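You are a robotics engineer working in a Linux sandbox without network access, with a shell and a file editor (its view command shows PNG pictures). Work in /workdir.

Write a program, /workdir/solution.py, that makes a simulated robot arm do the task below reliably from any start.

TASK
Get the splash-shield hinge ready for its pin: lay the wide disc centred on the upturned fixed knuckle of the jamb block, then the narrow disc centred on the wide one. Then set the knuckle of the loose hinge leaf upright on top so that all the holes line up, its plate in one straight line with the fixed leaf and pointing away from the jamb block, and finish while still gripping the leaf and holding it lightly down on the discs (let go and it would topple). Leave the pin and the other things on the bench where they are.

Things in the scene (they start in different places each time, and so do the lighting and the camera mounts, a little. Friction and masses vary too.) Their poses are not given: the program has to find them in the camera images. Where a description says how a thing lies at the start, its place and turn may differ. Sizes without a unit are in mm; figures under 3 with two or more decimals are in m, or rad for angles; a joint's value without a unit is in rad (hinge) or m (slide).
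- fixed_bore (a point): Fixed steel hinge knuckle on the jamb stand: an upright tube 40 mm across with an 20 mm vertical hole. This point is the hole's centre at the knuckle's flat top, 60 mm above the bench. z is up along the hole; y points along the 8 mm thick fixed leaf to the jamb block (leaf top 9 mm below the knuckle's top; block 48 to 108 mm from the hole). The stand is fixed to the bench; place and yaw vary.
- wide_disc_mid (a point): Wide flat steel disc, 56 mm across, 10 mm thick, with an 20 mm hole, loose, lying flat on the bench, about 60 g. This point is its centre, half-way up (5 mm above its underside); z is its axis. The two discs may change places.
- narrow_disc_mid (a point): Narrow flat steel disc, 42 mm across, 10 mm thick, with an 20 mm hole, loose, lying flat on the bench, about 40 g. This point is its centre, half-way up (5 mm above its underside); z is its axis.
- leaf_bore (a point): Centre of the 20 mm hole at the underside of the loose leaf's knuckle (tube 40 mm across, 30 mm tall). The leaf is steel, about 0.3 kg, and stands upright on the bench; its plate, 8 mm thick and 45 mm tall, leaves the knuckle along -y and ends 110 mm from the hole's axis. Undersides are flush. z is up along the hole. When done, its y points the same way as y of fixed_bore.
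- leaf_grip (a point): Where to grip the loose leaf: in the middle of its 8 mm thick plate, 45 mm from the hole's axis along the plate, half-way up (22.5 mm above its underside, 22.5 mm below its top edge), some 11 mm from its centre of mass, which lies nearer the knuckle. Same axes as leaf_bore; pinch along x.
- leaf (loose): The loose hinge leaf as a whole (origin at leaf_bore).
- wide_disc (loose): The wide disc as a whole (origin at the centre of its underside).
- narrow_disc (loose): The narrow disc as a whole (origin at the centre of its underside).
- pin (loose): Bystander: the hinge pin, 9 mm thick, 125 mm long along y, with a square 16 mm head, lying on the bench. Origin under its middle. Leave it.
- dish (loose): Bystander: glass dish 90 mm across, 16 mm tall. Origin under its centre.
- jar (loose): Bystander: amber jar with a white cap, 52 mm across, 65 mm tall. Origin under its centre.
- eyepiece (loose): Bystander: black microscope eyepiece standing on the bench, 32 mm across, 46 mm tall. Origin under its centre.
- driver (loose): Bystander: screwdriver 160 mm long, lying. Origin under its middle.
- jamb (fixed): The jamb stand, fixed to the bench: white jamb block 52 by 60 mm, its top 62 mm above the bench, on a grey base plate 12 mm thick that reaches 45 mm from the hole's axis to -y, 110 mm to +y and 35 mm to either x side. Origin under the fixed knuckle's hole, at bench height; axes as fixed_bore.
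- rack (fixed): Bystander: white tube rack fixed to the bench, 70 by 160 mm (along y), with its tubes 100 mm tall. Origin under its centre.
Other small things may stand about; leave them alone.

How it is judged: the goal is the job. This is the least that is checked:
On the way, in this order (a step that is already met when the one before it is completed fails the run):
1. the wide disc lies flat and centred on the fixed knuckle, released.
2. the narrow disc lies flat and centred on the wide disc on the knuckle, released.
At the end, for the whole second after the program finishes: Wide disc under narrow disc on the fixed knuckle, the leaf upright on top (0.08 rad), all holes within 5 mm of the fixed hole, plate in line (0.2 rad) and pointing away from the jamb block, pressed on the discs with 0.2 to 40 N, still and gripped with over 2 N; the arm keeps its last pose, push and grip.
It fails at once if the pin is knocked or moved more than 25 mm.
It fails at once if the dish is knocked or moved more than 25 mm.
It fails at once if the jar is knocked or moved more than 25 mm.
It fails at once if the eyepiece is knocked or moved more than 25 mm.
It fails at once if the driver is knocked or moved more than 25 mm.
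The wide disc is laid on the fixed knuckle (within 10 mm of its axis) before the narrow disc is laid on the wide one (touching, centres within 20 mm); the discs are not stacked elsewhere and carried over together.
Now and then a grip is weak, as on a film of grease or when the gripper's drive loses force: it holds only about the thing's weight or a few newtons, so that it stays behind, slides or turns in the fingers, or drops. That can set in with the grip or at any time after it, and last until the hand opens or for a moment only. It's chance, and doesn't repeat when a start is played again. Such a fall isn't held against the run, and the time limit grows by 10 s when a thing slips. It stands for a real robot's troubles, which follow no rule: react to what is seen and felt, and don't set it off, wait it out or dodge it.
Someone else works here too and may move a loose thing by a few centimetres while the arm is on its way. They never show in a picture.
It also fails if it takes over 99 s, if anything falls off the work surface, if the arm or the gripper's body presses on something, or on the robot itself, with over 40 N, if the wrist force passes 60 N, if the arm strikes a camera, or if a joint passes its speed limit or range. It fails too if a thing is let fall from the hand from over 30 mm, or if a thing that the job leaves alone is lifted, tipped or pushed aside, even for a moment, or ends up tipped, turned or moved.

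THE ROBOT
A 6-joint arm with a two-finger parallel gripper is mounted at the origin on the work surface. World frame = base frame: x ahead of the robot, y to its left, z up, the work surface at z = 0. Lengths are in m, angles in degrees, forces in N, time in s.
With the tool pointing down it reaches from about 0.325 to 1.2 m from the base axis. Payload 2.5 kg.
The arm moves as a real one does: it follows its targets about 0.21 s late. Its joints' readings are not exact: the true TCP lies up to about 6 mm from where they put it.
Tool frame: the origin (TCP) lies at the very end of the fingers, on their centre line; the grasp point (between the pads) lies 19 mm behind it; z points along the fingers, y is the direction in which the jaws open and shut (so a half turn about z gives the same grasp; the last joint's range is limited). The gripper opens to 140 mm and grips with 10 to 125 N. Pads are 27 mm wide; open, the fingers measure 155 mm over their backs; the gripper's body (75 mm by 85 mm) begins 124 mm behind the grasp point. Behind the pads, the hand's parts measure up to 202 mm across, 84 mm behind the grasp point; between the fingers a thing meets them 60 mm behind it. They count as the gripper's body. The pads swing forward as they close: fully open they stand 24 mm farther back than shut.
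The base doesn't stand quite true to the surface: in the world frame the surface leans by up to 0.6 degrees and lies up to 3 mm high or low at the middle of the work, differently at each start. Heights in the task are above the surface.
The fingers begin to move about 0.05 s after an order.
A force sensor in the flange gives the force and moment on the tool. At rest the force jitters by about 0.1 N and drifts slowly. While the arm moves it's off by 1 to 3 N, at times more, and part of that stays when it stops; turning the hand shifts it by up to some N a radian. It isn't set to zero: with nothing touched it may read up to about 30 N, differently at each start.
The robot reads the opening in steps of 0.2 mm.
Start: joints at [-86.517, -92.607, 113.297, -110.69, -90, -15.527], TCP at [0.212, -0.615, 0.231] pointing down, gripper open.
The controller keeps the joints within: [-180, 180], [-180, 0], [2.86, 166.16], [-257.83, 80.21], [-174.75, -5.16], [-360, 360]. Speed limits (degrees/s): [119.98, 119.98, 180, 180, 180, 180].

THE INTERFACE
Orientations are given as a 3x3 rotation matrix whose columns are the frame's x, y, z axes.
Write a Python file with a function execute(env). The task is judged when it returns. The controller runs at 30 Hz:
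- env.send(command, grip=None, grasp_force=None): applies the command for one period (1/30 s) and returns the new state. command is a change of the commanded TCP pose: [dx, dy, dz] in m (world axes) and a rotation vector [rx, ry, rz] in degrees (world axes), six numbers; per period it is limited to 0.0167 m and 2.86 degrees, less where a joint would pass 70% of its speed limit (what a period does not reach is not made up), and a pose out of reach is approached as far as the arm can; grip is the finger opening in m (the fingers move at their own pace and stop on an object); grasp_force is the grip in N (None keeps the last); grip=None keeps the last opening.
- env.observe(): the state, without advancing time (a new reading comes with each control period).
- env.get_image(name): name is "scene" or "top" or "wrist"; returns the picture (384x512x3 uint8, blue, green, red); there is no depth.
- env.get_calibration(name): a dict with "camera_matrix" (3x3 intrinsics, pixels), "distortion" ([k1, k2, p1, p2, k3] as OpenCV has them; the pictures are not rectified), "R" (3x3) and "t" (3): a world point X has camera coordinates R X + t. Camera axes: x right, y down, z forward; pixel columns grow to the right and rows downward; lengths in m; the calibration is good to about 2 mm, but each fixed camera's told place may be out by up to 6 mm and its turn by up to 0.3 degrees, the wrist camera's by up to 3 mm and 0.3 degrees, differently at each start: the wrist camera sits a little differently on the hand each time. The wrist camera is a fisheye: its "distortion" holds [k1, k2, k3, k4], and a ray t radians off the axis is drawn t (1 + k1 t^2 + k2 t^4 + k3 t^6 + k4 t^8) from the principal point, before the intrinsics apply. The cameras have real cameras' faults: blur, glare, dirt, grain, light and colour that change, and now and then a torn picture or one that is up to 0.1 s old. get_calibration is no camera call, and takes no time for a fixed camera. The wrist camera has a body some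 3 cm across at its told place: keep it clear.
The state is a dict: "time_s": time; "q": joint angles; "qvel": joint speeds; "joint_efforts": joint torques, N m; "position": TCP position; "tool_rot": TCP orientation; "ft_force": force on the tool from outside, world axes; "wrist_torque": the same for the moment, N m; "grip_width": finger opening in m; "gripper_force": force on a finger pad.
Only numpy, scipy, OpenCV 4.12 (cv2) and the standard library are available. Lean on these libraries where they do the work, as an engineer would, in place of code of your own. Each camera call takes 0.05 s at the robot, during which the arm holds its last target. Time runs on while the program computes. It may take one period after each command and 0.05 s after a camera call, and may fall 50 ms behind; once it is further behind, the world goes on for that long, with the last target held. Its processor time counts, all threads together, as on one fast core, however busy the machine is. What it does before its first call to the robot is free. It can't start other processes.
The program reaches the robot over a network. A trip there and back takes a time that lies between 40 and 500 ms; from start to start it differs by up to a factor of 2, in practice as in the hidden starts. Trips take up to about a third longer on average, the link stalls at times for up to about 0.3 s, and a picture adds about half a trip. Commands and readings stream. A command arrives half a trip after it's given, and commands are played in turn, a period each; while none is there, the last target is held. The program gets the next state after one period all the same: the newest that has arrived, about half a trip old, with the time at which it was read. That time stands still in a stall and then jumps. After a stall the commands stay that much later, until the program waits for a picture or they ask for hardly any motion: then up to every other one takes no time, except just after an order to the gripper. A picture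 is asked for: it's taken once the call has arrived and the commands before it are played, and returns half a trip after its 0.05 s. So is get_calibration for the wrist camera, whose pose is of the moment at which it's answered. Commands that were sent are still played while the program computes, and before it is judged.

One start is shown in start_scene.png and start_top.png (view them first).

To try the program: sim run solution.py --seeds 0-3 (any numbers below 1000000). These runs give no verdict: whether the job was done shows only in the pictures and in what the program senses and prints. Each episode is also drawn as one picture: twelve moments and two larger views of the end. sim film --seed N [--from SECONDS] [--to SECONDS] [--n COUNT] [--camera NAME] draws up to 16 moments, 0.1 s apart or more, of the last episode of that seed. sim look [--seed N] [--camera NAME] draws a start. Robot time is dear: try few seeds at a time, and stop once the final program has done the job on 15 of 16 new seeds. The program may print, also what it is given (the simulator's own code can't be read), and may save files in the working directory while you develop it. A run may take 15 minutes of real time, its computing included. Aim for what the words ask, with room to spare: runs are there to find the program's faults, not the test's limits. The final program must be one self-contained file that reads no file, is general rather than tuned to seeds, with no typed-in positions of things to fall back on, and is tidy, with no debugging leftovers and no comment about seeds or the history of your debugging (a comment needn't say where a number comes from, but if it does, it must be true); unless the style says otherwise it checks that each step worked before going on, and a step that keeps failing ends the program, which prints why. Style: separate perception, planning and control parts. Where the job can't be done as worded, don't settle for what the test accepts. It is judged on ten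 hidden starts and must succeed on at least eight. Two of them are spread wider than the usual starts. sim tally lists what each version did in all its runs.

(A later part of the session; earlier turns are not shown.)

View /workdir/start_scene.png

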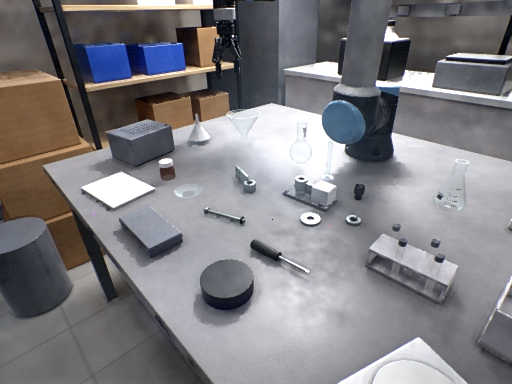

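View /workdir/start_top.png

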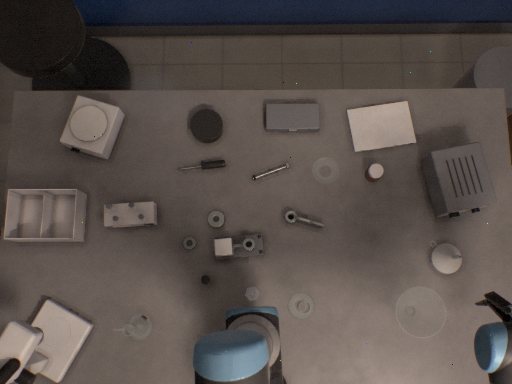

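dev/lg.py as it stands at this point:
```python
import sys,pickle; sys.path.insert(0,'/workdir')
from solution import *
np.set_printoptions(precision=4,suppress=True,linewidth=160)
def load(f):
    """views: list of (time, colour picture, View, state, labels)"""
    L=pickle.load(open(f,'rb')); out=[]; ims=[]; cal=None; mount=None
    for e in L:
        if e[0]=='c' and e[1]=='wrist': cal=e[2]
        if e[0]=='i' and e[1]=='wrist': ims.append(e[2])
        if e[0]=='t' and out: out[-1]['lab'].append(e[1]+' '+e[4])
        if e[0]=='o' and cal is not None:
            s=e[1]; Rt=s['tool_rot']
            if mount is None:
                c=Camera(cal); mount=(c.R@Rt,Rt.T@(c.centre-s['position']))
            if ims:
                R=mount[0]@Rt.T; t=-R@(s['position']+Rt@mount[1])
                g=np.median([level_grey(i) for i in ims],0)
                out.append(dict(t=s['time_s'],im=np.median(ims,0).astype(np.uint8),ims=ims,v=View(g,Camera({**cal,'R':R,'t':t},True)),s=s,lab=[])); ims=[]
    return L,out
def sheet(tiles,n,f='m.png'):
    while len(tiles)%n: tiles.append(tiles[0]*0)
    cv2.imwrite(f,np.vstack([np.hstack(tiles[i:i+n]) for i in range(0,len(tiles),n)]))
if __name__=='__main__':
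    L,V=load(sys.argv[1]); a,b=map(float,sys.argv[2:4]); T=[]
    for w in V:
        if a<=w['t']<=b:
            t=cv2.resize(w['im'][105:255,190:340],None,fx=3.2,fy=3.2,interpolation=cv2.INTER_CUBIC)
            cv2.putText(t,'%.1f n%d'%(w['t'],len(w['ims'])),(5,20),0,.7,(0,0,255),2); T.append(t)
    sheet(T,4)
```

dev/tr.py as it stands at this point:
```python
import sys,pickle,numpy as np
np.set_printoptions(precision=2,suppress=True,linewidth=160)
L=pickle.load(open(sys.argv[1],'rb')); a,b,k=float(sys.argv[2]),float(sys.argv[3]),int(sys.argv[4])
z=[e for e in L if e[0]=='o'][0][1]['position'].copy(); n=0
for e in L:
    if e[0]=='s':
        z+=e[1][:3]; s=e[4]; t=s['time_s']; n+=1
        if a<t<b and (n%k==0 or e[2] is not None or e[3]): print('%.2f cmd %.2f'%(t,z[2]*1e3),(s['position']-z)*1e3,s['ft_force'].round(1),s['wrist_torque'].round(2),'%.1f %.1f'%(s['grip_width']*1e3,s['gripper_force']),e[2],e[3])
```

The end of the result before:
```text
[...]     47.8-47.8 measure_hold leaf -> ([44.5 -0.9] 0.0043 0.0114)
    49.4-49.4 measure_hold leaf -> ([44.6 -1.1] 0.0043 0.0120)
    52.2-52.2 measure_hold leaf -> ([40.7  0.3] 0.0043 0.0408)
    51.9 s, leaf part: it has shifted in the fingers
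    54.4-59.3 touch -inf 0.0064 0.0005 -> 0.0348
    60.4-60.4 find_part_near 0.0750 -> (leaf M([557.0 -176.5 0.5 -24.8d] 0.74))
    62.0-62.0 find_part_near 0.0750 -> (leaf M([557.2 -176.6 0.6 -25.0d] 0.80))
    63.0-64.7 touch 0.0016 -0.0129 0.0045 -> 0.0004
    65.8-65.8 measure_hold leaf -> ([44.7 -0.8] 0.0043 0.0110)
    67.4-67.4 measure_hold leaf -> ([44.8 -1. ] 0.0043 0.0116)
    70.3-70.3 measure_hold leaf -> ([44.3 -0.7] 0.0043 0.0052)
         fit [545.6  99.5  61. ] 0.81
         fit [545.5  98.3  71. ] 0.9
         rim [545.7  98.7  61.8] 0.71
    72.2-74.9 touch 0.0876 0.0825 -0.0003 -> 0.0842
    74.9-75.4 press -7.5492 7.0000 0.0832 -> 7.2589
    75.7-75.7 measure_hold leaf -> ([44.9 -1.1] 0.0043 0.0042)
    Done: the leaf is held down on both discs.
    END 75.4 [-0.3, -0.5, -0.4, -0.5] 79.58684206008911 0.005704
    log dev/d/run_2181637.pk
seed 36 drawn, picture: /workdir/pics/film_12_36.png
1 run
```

```bash
cd /workdir; cat > dev/t7.py <<'E'
from lg import *
T=[]
for f in sys.argv[1:]:
    L,V=load('dev/d/run_%s.pk'%f)
    Y=[e for e in L if e[0]=='y']
    W=[i for i,w in enumerate(V) if any(l.startswith('choose') for l in w['lab'])]
    for y,i in zip(Y,W):
        place,op,nb,cl,pref=y[1]; yaw=y[2]; v=V[i]['v']
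        t=np.arange(-.11,.11,.00055); g=np.stack(np.broadcast_arrays(place[0]+t[:,None],place[1]+t[None],place[2]+.005),-1)
        im=sample(V[i]['im'],v.camera.project(g))
        px=lambda p:(int((p[1]-place[1]+.11)/.00055),int((p[0]-place[0]+.11)/.00055))
        for c in cl:
            if c[2]>.05: cv2.circle(im,px(c),1,(0,int(255*(1-c[2])),255),-1)
        for c in obstacle_points(nb): cv2.circle(im,px(c),1,(255,0,0),-1)
        for s in (-1,1):
            for hw,l in ((.0135,.0075),(.019,.032)):
                q=turn([[-hw,s*op/2],[hw,s*op/2],[hw,s*(op/2+l)],[-hw,s*(op/2+l)]],yaw)+place[:2]
                cv2.polylines(im,[np.array([px(p) for p in q])],True,(0,255,0),2 if l<.01 else 1)
        T.append(im)
sheet(T,4)
E
python3 dev/t7.py 2181117 2181094 2181046 2181637; sim film --seed 36 --from 49 --to 62 --n 16
```

View /workdir/m.png

```text
picture: /workdir/pics/part_0_36.png
```

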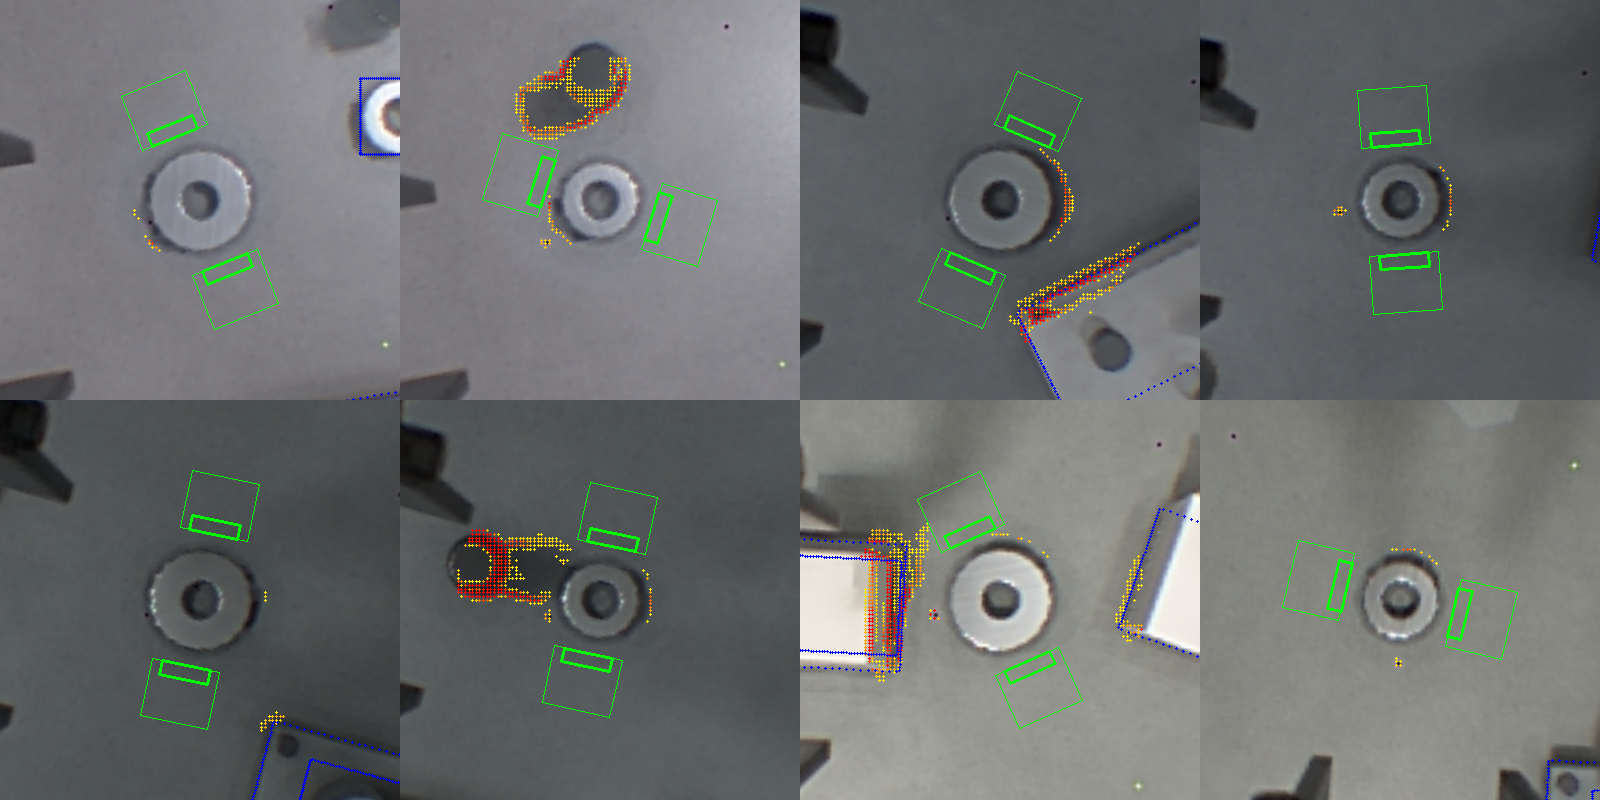

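```bash
cd /workdir; python3 dev/lg.py dev/d/run_2181637.pk 49 76; python3 dev/tr.py dev/d/run_2181637.pk 49.4 52 4;  python3 dev/tr.py dev/d/run_2181637.pk 58.8 60.4 2
cat > dev/t8.py <<'E'
import pickle,glob,numpy as np
for f in sorted(glob.glob('dev/d/run_*.pk'))[2:]:
    L=pickle.load(open(f,'rb')); S=[e[4] for e in L if e[0]=='s']
    t=np.array([s['time_s'] for s in S]); F=np.array([s['ft_force'][2] for s in S])
    r=np.array([0]*16+[F[i]-np.median(F[i-15:i-5]) for i in range(16,len(F))])
    o=[]
    for e in L:
        if e[0]=='t' and e[1]=='touch':
            m=(t>e[2]+.7)&(t<e[3]-.25); p=(t>e[3])&(t<e[3]+.4)
            if m.any(): o.append('%.1f/%.0f'%(r[m].max(),r[p].max()))
    print(f[-10:],o,'stalls',(np.diff(t)==0).sum())
E
python3 dev/t8.py
```

View /workdir/m.png

```text
49.48 cmd 25.38 [-0.25  0.21 -0.79] [-10.3   4.1  -7.9] [-0.01  0.05 -0.06] 5.7 78.8 None None
49.62 cmd 36.76 [ -0.28   0.21 -12.11] [-10.3   4.   -8.2] [-0.02  0.05 -0.05] 5.7 78.8 None None
49.75 cmd 65.58 [ -0.46   0.33 -38.27] [-10.5   3.8  -7.9] [-0.01  0.06 -0.04] 5.7 78.8 None None
49.88 cmd 97.63 [ -0.48   0.34 -56.73] [-10.5   2.7  -8.7] [-0.    0.07 -0.05] 5.7 78.8 None None
50.02 cmd 118.83 [ -0.04   0.01 -52.68] [-10.2   2.9  -7.6] [-0.02  0.07 -0.05] 5.7 78.8 None None
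50.15 cmd 122.58 [  0.38  -0.28 -28.64] [-10.    3.9  -6.2] [-0.01  0.05 -0.06] 5.7 78.9 None None
50.28 cmd 122.58 [  0.12  -5.59 -10.17] [-9.9  3.7 -6.7] [-0.01  0.05 -0.06] 5.7 78.9 None None
50.42 cmd 122.55 [ -1.68 -34.44  -3.1 ] [-10.1   2.9  -7.6] [-0.2   0.06 -0.06] 5.7 78.9 None None
50.55 cmd 122.52 [ -3.51 -69.29  -0.98] [-10.4   0.7  -7.6] [-0.31  0.17 -0.06] 5.7 77.9 None None
50.68 cmd 122.48 [ -4.   -86.55  -0.35] [-9.4  2.3 -5.9] [-0.09  0.03 -0.06] 4.7 71.9 None None
50.82 cmd 122.44 [ -3.8  -89.88  -0.26] [-10.3   3.8  -8.3] [-0.04  0.05 -0.05] 4.2 78.0 None None
50.95 cmd 122.42 [ -2.46 -68.85  -0.2 ] [-10.7   4.2  -8.1] [ 0.13  0.03 -0.07] 4.2 78.0 None None
51.08 cmd 122.42 [ -0.92 -32.32  -0.27] [-10.5   6.9  -6.8] [ 0.43  0.02 -0.07] 4.2 78.0 None None
51.22 cmd 122.42 [ -0.42 -10.66  -0.3 ] [-11.1   5.7  -7.4] [ 0.33  0.06 -0.06] 4.2 78.1 None None
51.35 cmd 122.42 [-0.33 -3.   -0.31] [-10.5   3.8  -7. ] [ 0.14  0.05 -0.06] 4.2 78.1 None None
51.48 cmd 122.42 [-0.31 -0.75 -0.31] [-10.7   4.   -7.8] [ 0.06  0.06 -0.08] 4.2 78.1 None None
51.62 cmd 122.42 [-0.3  -0.13 -0.31] [-10.6   3.9  -8.2] [ 0.03  0.06 -0.08] 4.2 78.1 None None
51.75 cmd 122.42 [-0.29  0.04 -0.31] [-10.5   3.7  -7.9] [ 0.02  0.05 -0.08] 4.2 78.1 None None
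51.88 cmd 122.42 [-0.3   0.08 -0.32] [-10.7   3.8  -7.8] [ 0.03  0.06 -0.09] 4.2 78.1 None None
58.87 cmd 36.05 [-0.26  0.21  1.58] [-10.3   3.9  -7.3] [ 0.02  0.05 -0.06] 4.2 78.1 None None
58.93 cmd 35.59 [-0.26  0.22  1.58] [-10.6   3.7  -7. ] [ 0.03  0.06 -0.04] 4.2 78.1 None None
59.00 cmd 35.15 [-0.26  0.21  1.58] [-10.2   3.4  -6.9] [ 0.02  0.05 -0.05] 4.2 78.1 None None
59.07 cmd 34.70 [-0.26  0.2   1.57] [-10.4   3.4  -7. ] [ 0.01  0.05 -0.05] 4.2 78.1 None None
59.13 cmd 34.25 [-0.26  0.21  1.57] [-10.2   3.1  -7.4] [ 0.02  0.06 -0.05] 4.2 78.1 None None
59.20 cmd 33.80 [-0.27  0.21  1.57] [-10.7   4.   -6.6] [ 0.01  0.07 -0.05] 4.2 78.1 None None
59.27 cmd 33.35 [-0.24  0.19  1.6 ] [-10.3   4.2  -4.7] [ 0.06  0.15 -0.04] 4.2 78.2 None None
59.33 cmd 35.29 [-0.11  0.08 -0.65] [-10.9   4.1  -1.9] [ 0.18  0.3  -0.03] 4.2 78.4 None None
59.40 cmd 35.29 [ 0.05 -0.06 -0.9 ] [-11.1   3.5   1.2] [ 0.32  0.45 -0.  ] 4.2 78.6 None None
59.47 cmd 35.29 [ 0.18 -0.15 -1.  ] [-11.8   4.1   1.7] [0.56 0.44 0.01] 4.2 78.7 None None
59.53 cmd 35.29 [ 0.15 -0.04 -0.75] [-10.2   4.9  -2.3] [ 0.57 -0.09 -0.04] 4.2 78.4 None None
59.57 cmd 35.29 [ 0.11  0.01 -0.61] [-9.7  4.1 -3.5] [ 0.4  -0.2  -0.06] 4.2 78.3 0.026000000000000002 None
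59.60 cmd 35.29 [ 0.08  0.03 -0.5 ] [-9.6  4.2 -4.4] [ 0.24 -0.2  -0.06] 4.2 78.2 None None
59.67 cmd 35.29 [-0.03  0.08 -0.36] [-10.1   3.8  -6.2] [ 0.13 -0.06 -0.06] 5.5 58.2 None None
59.73 cmd 35.29 [-0.06  0.06 -0.23] [-10.3   3.5  -3.7] [ 0.03  0.03 -0.06] 20.3 0.0 None None
59.80 cmd 35.29 [-0.    0.01 -0.09] [-10.    3.3  -4.1] [ 0.03  0.02 -0.04] 26.0 0.0 None None
59.87 cmd 35.29 [-0.    0.01 -0.05] [-9.9  3.1 -4.6] [ 0.03  0.04 -0.05] 26.0 0.0 None None
59.93 cmd 35.29 [ 0.    0.   -0.02] [-9.7  3.4 -4.3] [ 0.03  0.02 -0.04] 26.0 0.0 None None
60.00 cmd 35.29 [ 0.01  0.01 -0.01] [-10.    3.2  -4.3] [ 0.03  0.03 -0.04] 26.0 0.0 None None
60.07 cmd 35.29 [-0.    0.01 -0.01] [-10.2   3.4  -4.1] [ 0.03  0.03 -0.03] 26.0 0.0 None None
60.10 cmd 35.29 [-0.01  0.02 -0.01] [-9.8  3.1 -4.1] [ 0.03  0.03 -0.04] 26.0 0.0 0.026000000000000002 None
2174624.pk ['0.8/17', '1.2/8', '0.7/18', '0.2/3', '0.3/17', '1.3/7'] stalls 13
2174684.pk ['1.1/18', '0.5/9', '0.8/21', '0.7/8', '0.7/12', '0.7/5'] stalls 0
2175549.pk ['1.1/16', '0.5/8', '0.4/23', '0.6/7', '1.0/13', '0.8/14', '0.4/13', '0.6/6'] stalls 0
2178477.pk ['0.9/19', '1.3/8', '0.5/17', '0.4/7', '0.6/16', '1.6/8'] stalls 3
2178490.pk ['0.7/17', '0.9/7', '0.8/17', '0.2/6', '0.9/15', '1.3/9'] stalls 0
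2178516.pk ['1.0/21', '0.7/7', '0.8/16', '0.8/7', '0.4/15', '0.7/9'] stalls 4
2178568.pk ['0.9/23', '0.6/8', '0.7/18', '0.5/8', '0.8/14', '1.0/8'] stalls 0
2181046.pk ['1.0/17', '0.7/8', '0.9/16', '0.5/8', '0.8/16', '0.6/10'] stalls 0
2181094.pk ['1.1/17', '0.6/8', '1.0/14', '0.7/7', '0.7/11', '0.9/8'] stalls 0
2181117.pk ['0.7/18', '0.8/7', '0.5/20', '0.9/7', '0.6/18', '1.0/8'] stalls 0
2181637.pk ['0.8/14', '0.7/10', '0.9/22', '0.9/8', '0.7/14', '1.2/10', '0.4/16', '0.8/9'] stalls 0
```

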